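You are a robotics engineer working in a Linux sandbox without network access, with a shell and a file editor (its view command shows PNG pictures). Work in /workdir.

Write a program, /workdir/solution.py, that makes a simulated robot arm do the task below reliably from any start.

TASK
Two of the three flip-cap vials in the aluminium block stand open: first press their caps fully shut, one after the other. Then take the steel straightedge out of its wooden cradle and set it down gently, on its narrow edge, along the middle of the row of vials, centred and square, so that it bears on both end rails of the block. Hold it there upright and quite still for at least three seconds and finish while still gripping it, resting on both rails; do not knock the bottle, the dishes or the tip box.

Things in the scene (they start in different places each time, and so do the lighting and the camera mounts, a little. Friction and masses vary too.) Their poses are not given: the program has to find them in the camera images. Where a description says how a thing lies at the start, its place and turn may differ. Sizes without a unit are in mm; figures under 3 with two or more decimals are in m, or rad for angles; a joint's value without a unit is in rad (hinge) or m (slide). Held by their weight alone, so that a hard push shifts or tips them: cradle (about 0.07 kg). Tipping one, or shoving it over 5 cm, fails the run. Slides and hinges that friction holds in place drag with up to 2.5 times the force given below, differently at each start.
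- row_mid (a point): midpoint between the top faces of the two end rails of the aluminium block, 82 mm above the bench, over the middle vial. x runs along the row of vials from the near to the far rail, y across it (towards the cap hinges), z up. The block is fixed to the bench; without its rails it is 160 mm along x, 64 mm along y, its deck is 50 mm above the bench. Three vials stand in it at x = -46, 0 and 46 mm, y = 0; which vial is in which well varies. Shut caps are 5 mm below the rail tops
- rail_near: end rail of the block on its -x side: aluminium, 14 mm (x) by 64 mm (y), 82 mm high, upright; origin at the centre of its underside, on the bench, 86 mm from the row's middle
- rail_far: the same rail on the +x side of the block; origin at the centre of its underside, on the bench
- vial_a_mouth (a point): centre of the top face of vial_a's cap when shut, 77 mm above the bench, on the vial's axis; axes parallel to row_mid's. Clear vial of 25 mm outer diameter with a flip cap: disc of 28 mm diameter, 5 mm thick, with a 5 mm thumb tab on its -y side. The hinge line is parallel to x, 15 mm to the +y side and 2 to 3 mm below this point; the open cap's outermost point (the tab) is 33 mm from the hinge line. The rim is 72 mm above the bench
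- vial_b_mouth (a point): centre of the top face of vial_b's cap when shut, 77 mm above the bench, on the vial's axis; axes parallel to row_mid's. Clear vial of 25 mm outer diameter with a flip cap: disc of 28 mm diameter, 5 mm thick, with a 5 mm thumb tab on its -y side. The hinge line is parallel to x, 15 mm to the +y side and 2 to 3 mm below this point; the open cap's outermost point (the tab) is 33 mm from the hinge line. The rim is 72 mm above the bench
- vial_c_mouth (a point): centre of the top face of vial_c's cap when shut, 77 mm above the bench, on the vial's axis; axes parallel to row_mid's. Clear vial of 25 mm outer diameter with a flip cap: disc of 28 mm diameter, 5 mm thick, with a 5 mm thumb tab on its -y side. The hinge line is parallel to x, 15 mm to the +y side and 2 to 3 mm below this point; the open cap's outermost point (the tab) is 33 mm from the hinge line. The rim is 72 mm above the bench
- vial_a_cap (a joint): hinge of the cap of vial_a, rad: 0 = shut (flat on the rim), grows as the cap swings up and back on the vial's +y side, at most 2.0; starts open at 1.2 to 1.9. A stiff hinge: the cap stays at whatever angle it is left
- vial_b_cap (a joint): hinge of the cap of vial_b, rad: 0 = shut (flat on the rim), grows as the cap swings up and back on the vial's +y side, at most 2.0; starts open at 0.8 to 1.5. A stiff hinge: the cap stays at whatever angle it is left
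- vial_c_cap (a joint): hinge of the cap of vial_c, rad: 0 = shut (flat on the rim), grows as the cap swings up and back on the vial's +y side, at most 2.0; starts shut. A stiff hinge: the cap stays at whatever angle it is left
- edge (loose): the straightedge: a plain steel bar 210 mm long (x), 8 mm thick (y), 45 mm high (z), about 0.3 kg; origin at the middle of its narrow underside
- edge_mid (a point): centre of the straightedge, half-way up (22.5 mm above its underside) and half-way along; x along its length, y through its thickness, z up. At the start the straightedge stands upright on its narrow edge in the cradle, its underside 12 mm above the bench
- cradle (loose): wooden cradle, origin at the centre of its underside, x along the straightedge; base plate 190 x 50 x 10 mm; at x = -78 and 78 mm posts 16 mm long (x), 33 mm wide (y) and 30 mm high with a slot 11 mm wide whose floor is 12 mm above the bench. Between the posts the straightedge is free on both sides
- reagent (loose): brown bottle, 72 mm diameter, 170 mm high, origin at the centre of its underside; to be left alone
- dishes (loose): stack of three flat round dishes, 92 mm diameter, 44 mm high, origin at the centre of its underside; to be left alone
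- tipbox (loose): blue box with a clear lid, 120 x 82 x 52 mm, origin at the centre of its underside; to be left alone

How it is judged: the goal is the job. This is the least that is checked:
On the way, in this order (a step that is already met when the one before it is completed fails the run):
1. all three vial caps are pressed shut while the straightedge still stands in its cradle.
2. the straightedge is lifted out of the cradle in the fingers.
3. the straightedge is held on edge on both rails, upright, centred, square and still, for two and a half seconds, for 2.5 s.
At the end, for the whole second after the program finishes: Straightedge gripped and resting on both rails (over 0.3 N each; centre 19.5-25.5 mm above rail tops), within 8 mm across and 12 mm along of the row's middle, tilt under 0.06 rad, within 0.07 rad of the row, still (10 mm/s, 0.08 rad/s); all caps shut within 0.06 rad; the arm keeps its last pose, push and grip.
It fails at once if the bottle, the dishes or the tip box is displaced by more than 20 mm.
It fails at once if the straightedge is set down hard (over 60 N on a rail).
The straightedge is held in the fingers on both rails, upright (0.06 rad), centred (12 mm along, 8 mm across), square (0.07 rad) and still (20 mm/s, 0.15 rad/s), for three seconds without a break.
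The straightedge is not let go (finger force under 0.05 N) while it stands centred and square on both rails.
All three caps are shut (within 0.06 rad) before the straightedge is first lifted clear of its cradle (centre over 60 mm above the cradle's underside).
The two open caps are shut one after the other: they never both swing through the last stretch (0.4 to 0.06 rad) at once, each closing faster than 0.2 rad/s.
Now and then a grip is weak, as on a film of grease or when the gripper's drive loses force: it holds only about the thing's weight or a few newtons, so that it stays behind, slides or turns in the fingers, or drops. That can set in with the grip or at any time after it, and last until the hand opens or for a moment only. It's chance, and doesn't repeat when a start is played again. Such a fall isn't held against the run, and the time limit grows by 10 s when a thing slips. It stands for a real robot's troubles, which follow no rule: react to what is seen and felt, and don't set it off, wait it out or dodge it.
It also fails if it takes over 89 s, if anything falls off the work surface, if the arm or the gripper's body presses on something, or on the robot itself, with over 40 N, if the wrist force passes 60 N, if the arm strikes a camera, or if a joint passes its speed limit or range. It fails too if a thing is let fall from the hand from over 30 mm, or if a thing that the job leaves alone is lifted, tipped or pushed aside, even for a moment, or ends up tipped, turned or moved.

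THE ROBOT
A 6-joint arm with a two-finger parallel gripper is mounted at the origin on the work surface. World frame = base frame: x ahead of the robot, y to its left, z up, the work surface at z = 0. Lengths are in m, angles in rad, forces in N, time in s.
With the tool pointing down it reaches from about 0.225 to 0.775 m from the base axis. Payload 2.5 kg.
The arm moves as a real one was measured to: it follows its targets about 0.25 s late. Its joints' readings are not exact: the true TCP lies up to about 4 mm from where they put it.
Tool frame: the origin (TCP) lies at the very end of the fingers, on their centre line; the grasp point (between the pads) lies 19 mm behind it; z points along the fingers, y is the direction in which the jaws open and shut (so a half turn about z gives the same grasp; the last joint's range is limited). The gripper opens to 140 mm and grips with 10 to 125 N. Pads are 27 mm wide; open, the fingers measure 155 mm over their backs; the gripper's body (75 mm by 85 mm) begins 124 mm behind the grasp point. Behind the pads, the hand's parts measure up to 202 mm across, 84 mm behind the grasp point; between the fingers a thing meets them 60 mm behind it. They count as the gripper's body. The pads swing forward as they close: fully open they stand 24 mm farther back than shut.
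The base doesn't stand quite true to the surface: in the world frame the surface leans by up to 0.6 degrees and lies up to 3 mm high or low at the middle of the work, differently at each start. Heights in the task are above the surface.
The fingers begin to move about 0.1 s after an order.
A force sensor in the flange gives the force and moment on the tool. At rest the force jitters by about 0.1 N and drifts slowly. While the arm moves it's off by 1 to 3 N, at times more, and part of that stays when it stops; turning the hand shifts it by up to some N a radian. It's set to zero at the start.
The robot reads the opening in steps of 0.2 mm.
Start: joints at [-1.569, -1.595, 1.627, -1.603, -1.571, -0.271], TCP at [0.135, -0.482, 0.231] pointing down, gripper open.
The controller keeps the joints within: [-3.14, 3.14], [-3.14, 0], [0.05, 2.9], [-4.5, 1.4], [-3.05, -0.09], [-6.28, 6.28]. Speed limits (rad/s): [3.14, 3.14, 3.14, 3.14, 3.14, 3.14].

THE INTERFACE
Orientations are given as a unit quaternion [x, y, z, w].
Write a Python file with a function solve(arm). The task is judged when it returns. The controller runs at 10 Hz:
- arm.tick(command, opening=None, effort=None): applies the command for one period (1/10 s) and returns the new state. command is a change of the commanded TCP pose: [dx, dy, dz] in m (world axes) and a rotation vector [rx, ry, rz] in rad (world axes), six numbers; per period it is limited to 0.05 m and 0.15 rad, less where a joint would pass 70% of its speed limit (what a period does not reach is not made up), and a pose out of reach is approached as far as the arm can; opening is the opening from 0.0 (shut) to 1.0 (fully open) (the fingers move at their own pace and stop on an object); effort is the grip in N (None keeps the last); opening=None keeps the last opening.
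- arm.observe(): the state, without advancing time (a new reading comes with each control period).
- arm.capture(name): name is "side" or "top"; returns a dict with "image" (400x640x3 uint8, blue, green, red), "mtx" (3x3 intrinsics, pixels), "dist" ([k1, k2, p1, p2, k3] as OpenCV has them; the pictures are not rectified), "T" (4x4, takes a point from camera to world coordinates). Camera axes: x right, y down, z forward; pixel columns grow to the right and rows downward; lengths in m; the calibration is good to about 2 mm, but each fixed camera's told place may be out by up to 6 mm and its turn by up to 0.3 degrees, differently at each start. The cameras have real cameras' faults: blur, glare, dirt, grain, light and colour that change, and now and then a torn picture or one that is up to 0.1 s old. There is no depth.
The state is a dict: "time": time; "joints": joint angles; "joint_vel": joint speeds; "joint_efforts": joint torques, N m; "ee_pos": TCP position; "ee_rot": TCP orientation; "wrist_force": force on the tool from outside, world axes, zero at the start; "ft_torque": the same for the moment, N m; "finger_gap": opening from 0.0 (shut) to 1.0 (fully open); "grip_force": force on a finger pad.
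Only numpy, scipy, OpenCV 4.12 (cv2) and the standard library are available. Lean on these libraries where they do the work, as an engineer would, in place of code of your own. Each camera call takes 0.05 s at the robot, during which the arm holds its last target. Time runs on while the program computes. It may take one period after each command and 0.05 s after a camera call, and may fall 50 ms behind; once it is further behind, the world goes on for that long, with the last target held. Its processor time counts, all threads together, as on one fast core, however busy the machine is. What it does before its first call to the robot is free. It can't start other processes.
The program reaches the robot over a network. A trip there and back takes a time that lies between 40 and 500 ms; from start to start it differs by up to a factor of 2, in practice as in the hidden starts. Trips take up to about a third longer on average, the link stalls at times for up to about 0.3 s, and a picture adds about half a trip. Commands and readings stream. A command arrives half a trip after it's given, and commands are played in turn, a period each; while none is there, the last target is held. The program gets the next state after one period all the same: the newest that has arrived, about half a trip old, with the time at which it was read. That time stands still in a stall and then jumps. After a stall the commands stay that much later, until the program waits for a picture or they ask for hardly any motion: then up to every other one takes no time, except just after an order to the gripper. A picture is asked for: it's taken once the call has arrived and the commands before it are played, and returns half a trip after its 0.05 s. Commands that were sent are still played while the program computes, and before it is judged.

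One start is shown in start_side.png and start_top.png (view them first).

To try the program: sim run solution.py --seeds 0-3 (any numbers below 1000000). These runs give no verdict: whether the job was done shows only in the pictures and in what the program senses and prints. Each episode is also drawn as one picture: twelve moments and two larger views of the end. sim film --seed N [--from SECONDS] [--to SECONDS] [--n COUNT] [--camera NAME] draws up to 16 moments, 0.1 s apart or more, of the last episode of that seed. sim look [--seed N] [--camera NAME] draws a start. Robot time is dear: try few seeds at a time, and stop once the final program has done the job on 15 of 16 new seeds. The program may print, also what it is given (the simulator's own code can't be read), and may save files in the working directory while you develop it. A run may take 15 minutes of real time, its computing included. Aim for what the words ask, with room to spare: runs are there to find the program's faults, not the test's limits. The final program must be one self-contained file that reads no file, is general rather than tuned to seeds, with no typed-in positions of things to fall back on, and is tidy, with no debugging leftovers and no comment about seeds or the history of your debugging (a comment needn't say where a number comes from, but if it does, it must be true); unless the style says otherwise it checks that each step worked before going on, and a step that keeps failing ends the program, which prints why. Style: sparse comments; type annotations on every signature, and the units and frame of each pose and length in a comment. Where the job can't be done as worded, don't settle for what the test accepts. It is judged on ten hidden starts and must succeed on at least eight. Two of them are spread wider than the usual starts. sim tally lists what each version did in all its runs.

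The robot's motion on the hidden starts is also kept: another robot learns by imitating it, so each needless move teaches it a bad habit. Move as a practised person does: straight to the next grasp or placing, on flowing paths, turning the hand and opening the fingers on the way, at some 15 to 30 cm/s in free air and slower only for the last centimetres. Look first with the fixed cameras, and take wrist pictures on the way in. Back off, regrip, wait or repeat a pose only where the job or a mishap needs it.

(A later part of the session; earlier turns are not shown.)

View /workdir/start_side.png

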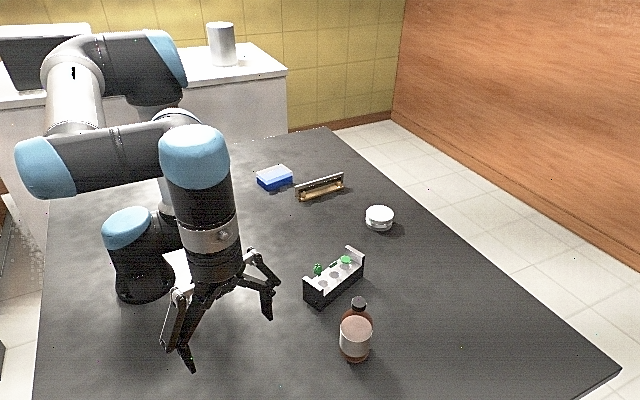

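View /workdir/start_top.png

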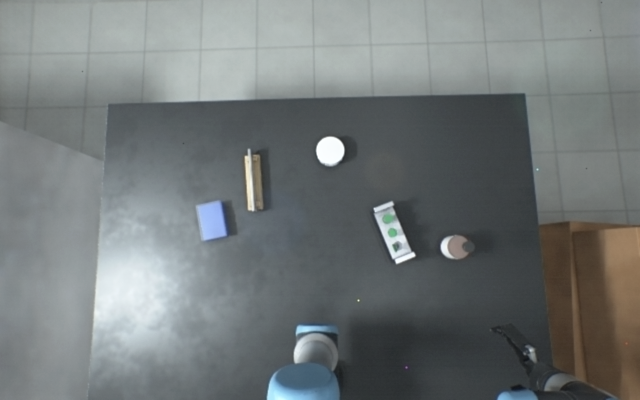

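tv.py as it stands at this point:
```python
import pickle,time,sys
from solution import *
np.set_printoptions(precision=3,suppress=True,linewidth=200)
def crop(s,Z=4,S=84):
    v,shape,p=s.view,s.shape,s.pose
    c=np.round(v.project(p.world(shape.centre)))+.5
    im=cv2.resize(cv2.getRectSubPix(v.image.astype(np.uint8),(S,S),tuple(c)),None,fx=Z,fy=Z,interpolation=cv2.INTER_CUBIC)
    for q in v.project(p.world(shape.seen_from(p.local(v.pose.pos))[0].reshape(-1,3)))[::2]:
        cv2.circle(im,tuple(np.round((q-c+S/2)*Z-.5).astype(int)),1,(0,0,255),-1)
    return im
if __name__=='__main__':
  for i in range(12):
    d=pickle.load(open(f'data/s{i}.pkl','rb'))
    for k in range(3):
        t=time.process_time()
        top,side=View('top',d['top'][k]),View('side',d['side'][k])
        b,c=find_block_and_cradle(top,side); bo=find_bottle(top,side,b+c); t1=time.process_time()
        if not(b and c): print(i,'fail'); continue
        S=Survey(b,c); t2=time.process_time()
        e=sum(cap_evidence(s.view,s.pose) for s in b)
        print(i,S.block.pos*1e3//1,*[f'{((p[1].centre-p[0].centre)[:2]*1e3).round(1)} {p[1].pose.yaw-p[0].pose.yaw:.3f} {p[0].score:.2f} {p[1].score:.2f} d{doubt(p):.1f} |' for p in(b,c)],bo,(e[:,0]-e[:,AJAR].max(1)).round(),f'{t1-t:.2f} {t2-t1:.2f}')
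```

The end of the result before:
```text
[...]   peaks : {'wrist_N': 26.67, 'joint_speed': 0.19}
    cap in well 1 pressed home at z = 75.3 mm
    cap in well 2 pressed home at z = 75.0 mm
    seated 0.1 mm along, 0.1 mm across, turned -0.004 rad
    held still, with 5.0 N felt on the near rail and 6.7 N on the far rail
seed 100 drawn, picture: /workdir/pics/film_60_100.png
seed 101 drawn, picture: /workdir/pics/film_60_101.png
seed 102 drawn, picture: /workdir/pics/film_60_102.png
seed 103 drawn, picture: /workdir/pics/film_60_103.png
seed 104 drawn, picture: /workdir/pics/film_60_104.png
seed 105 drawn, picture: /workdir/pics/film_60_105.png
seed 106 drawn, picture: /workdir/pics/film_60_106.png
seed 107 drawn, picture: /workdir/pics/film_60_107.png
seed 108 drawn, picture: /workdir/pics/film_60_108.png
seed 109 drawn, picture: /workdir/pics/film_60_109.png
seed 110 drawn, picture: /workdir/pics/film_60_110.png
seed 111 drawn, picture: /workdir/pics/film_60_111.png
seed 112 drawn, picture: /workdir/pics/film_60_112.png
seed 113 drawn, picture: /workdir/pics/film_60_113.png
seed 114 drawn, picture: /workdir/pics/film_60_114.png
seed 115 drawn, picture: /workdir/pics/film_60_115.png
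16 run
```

```bash
cd /workdir; python3 - <<'E'
import cv2,numpy as np
t=[]
for i in range(100,116):
    im=cv2.imread(f'pics/film_60_{i}.png')[675:,600:]; c=cv2.resize(im[90:380,190:440],None,fx=1.7,fy=1.7,interpolation=cv2.INTER_CUBIC); cv2.putText(c,str(i),(5,25),0,.8,(0,255,255),2); t.append(c)
cv2.imwrite('m.png',np.vstack([np.hstack(t[i:i+4]) for i in range(0,16,4)]))
E
sim film --seed 107 --from 13.5 --to 20 --n 12; sim tally | tail -8
```

View /workdir/m.png

View /workdir/pics/film_60_106.png

```text
picture: /workdir/pics/part_1_107.png
version 7, dev.py: 1 runs, on seeds 24; peak wrist force 29 N, highest fall 0 mm, largest shift of a thing to be left alone 0 mm
version 8, dev.py: 1 runs, on seeds 25; peak wrist force 34 N, highest fall 0 mm, largest shift of a thing to be left alone 1 mm
version 9, dev.py: 1 runs, on seeds 26; peak wrist force 30 N, highest fall 0 mm, largest shift of a thing to be left alone 0 mm
version 10, dev.py: 1 runs, on seeds 27; peak wrist force 26 N, highest fall 0 mm, largest shift of a thing to be left alone 2 mm
version 11, dev.py: 1 runs, on seeds 26; peak wrist force 36 N, highest fall 0 mm, largest shift of a thing to be left alone 0 mm
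version 12, dev.py: 1 runs, on seeds 28; peak wrist force 27 N, highest fall 0 mm, largest shift of a thing to be left alone 6 mm
version 13, dev.py: 1 runs, on seeds 29; peak wrist force 25 N, highest fall 0 mm, largest shift of a thing to be left alone 0 mm
version 14, solution.py as it stands: 16 runs, on seeds 100-115; peak wrist force 34 N, highest fall 0 mm, largest shift of a thing to be left alone 8 mm
```

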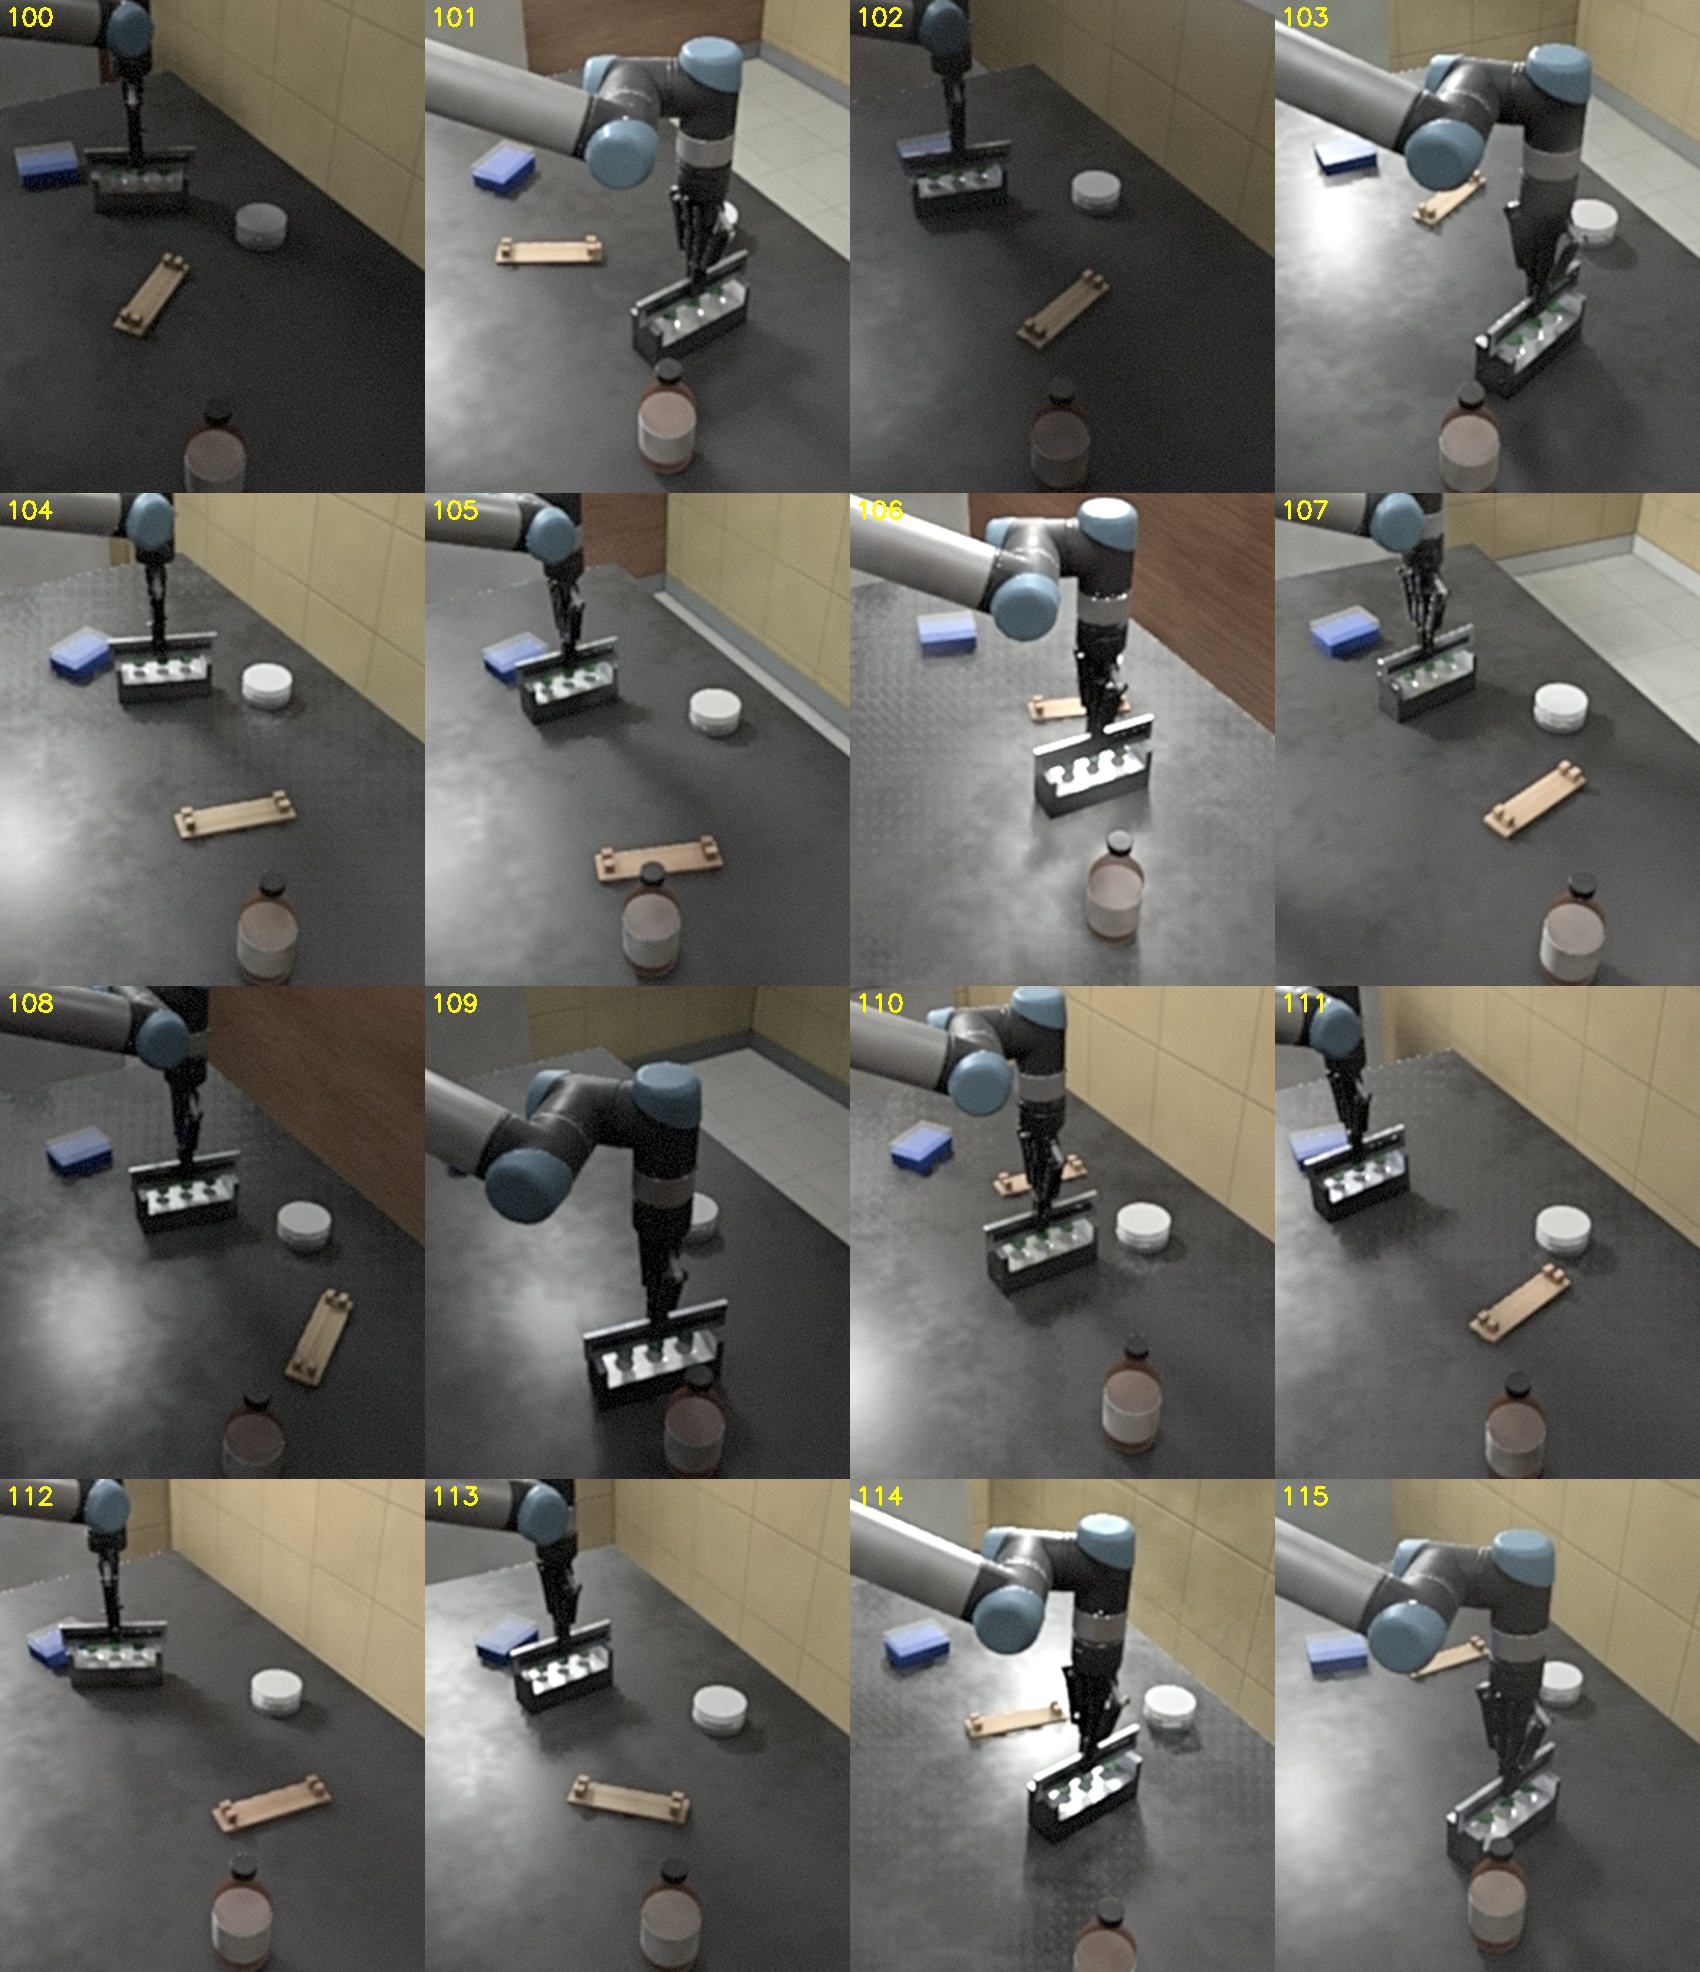

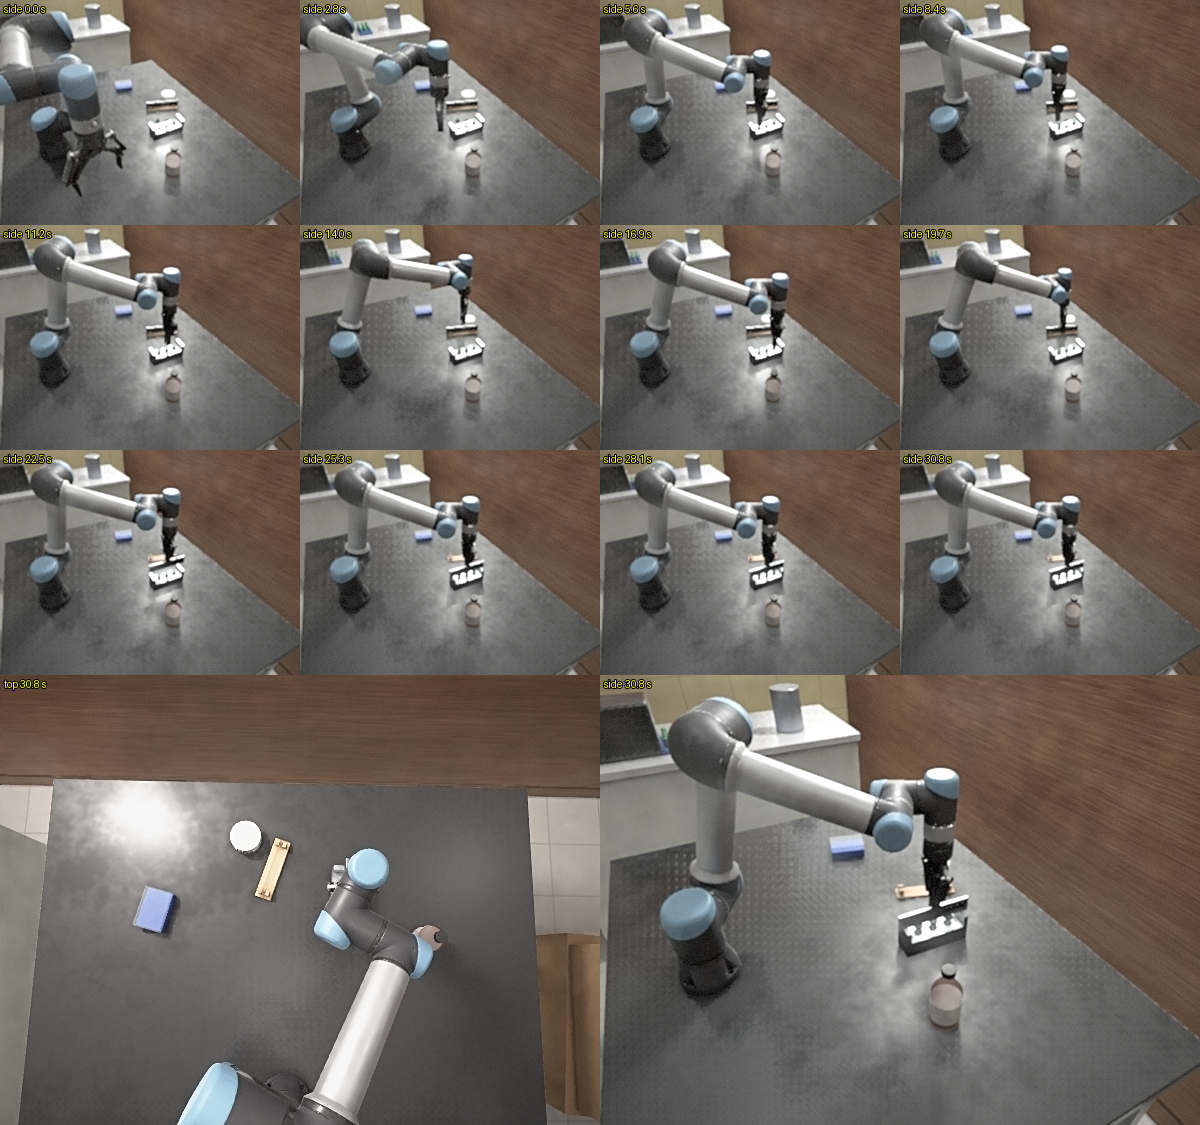

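```bash
cd /workdir; sim tally | head -7; for i in $(seq 100 115); do p=$(sim film --seed $i --n 2 --camera top | awk '{print $NF}'); cp $p data/se$i.png; done; python3 - <<'E'
import cv2,numpy as np,pickle
from tv import *
s0,T,P=pickle.load(open('data/r28.pkl','rb'))
b,c=find_block_and_cradle(View('top',P[0][3]),View('side',P[1][3]))
PL=Shape(oblong(-.095,.095,.025,.01),[],box(-.095,.095,.025,0,.01),.01)
print('seed 28 cradle shift',c[0].pose.local(fit(View('top',P[-2][3]),PL,c[0].pose,4).pose.pos)*1e3)
print(cv2.imread('data/se100.png').shape)
E
```

View /workdir/data/se107.png

View /workdir/pics/part_1_107.png

```text
versions 1-2: 12 runs
version 3, dev.py: 1 runs, on seeds 0; peak wrist force 32 N, highest fall 0 mm, largest shift of a thing to be left alone 0 mm
version 4, dev.py: 4 runs, on seeds 0-3; peak wrist force 32 N, highest fall 0 mm, largest shift of a thing to be left alone 3 mm
version 5, dev.py: 8 runs, on seeds 4-11; peak wrist force 32 N, highest fall 0 mm, largest shift of a thing to be left alone 5 mm
version 6, dev.py: 12 runs, on seeds 12-23; peak wrist force 33 N, highest fall 0 mm, largest shift of a thing to be left alone 6 mm
version 7, dev.py: 1 runs, on seeds 24; peak wrist force 29 N, highest fall 0 mm, largest shift of a thing to be left alone 0 mm
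version 8, dev.py: 1 runs, on seeds 25; peak wrist force 34 N, highest fall 0 mm, largest shift of a thing to be left alone 1 mm
seed 28 cradle shift [ 1.392  5.159 -0.   ]
(450, 1200, 3)
```

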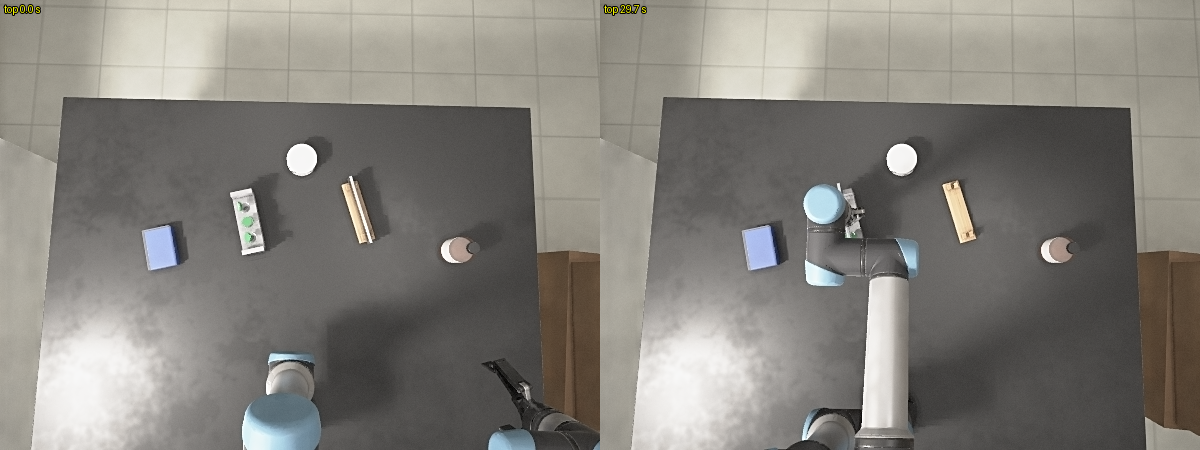

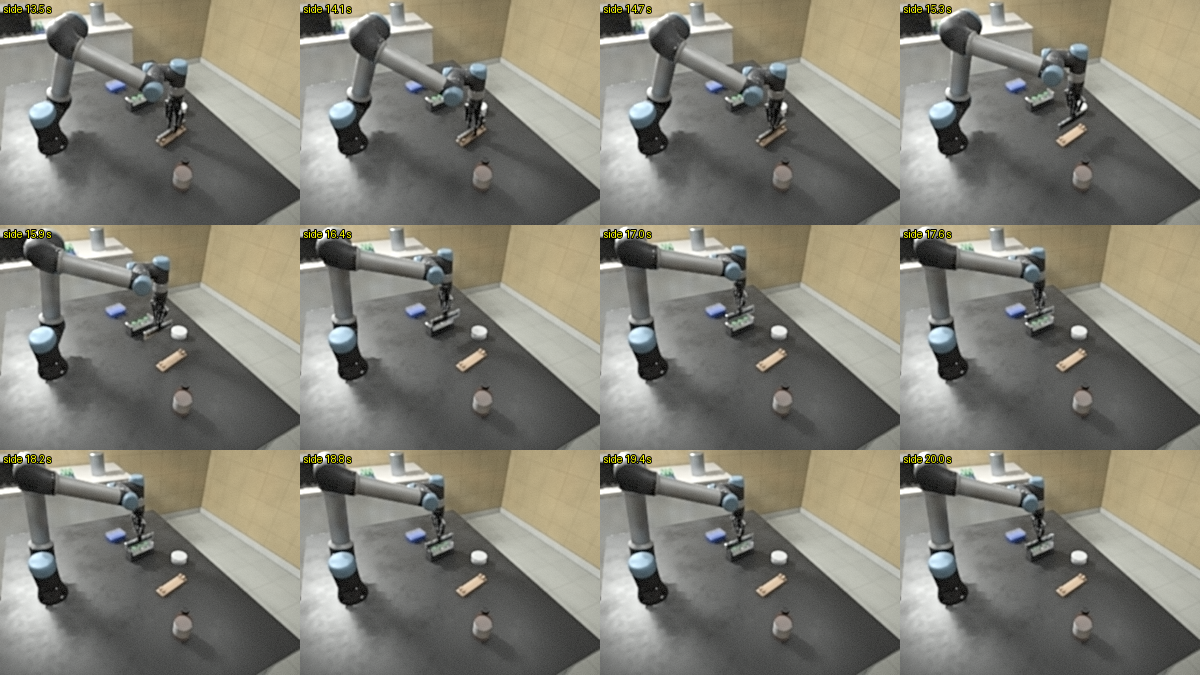

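```bash
cd /workdir; python3 - <<'E'
import cv2,numpy as np
t=[]
for i in range(100,116):
    im=cv2.imread(f'data/se{i}.png').astype(float); a,b=im[:,:600],im[:,600:]
    d=np.clip(100+.15*a+(b-a),0,255).astype(np.uint8)[110:310,110:510]; d=cv2.resize(d,None,fx=1.25,fy=1.25); cv2.putText(d,str(i),(5,22),0,.7,(0,255,255),2); t.append(d)
cv2.imwrite('m.png',np.vstack([np.hstack(t[i:i+4]) for i in range(0,16,4)]))
E
grep -n -i -E "seed|DBG|open\(|pickle" solution.py; sim tally | tail -1
```

View /workdir/m.png

```text
version 14, solution.py as it stands: 16 runs, on seeds 100-115; peak wrist force 34 N, highest fall 0 mm, largest shift of a thing to be left alone 8 mm
```

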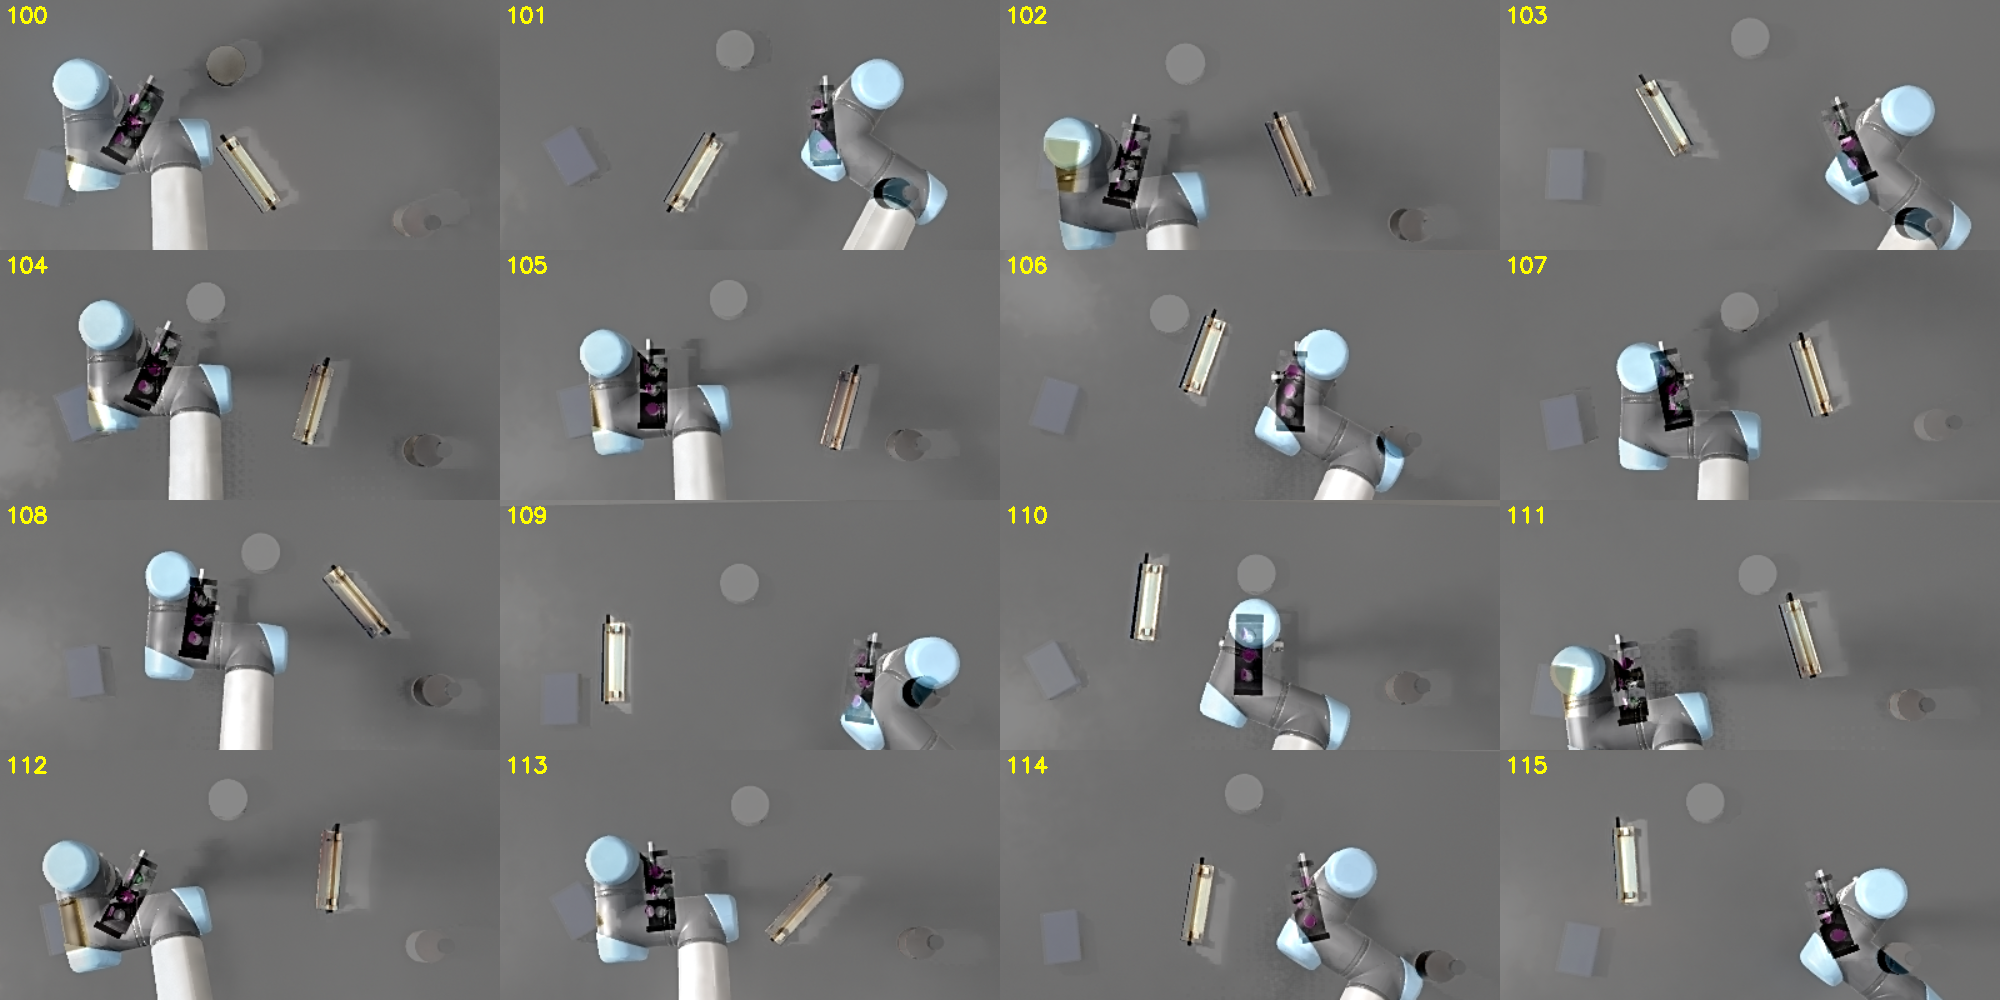

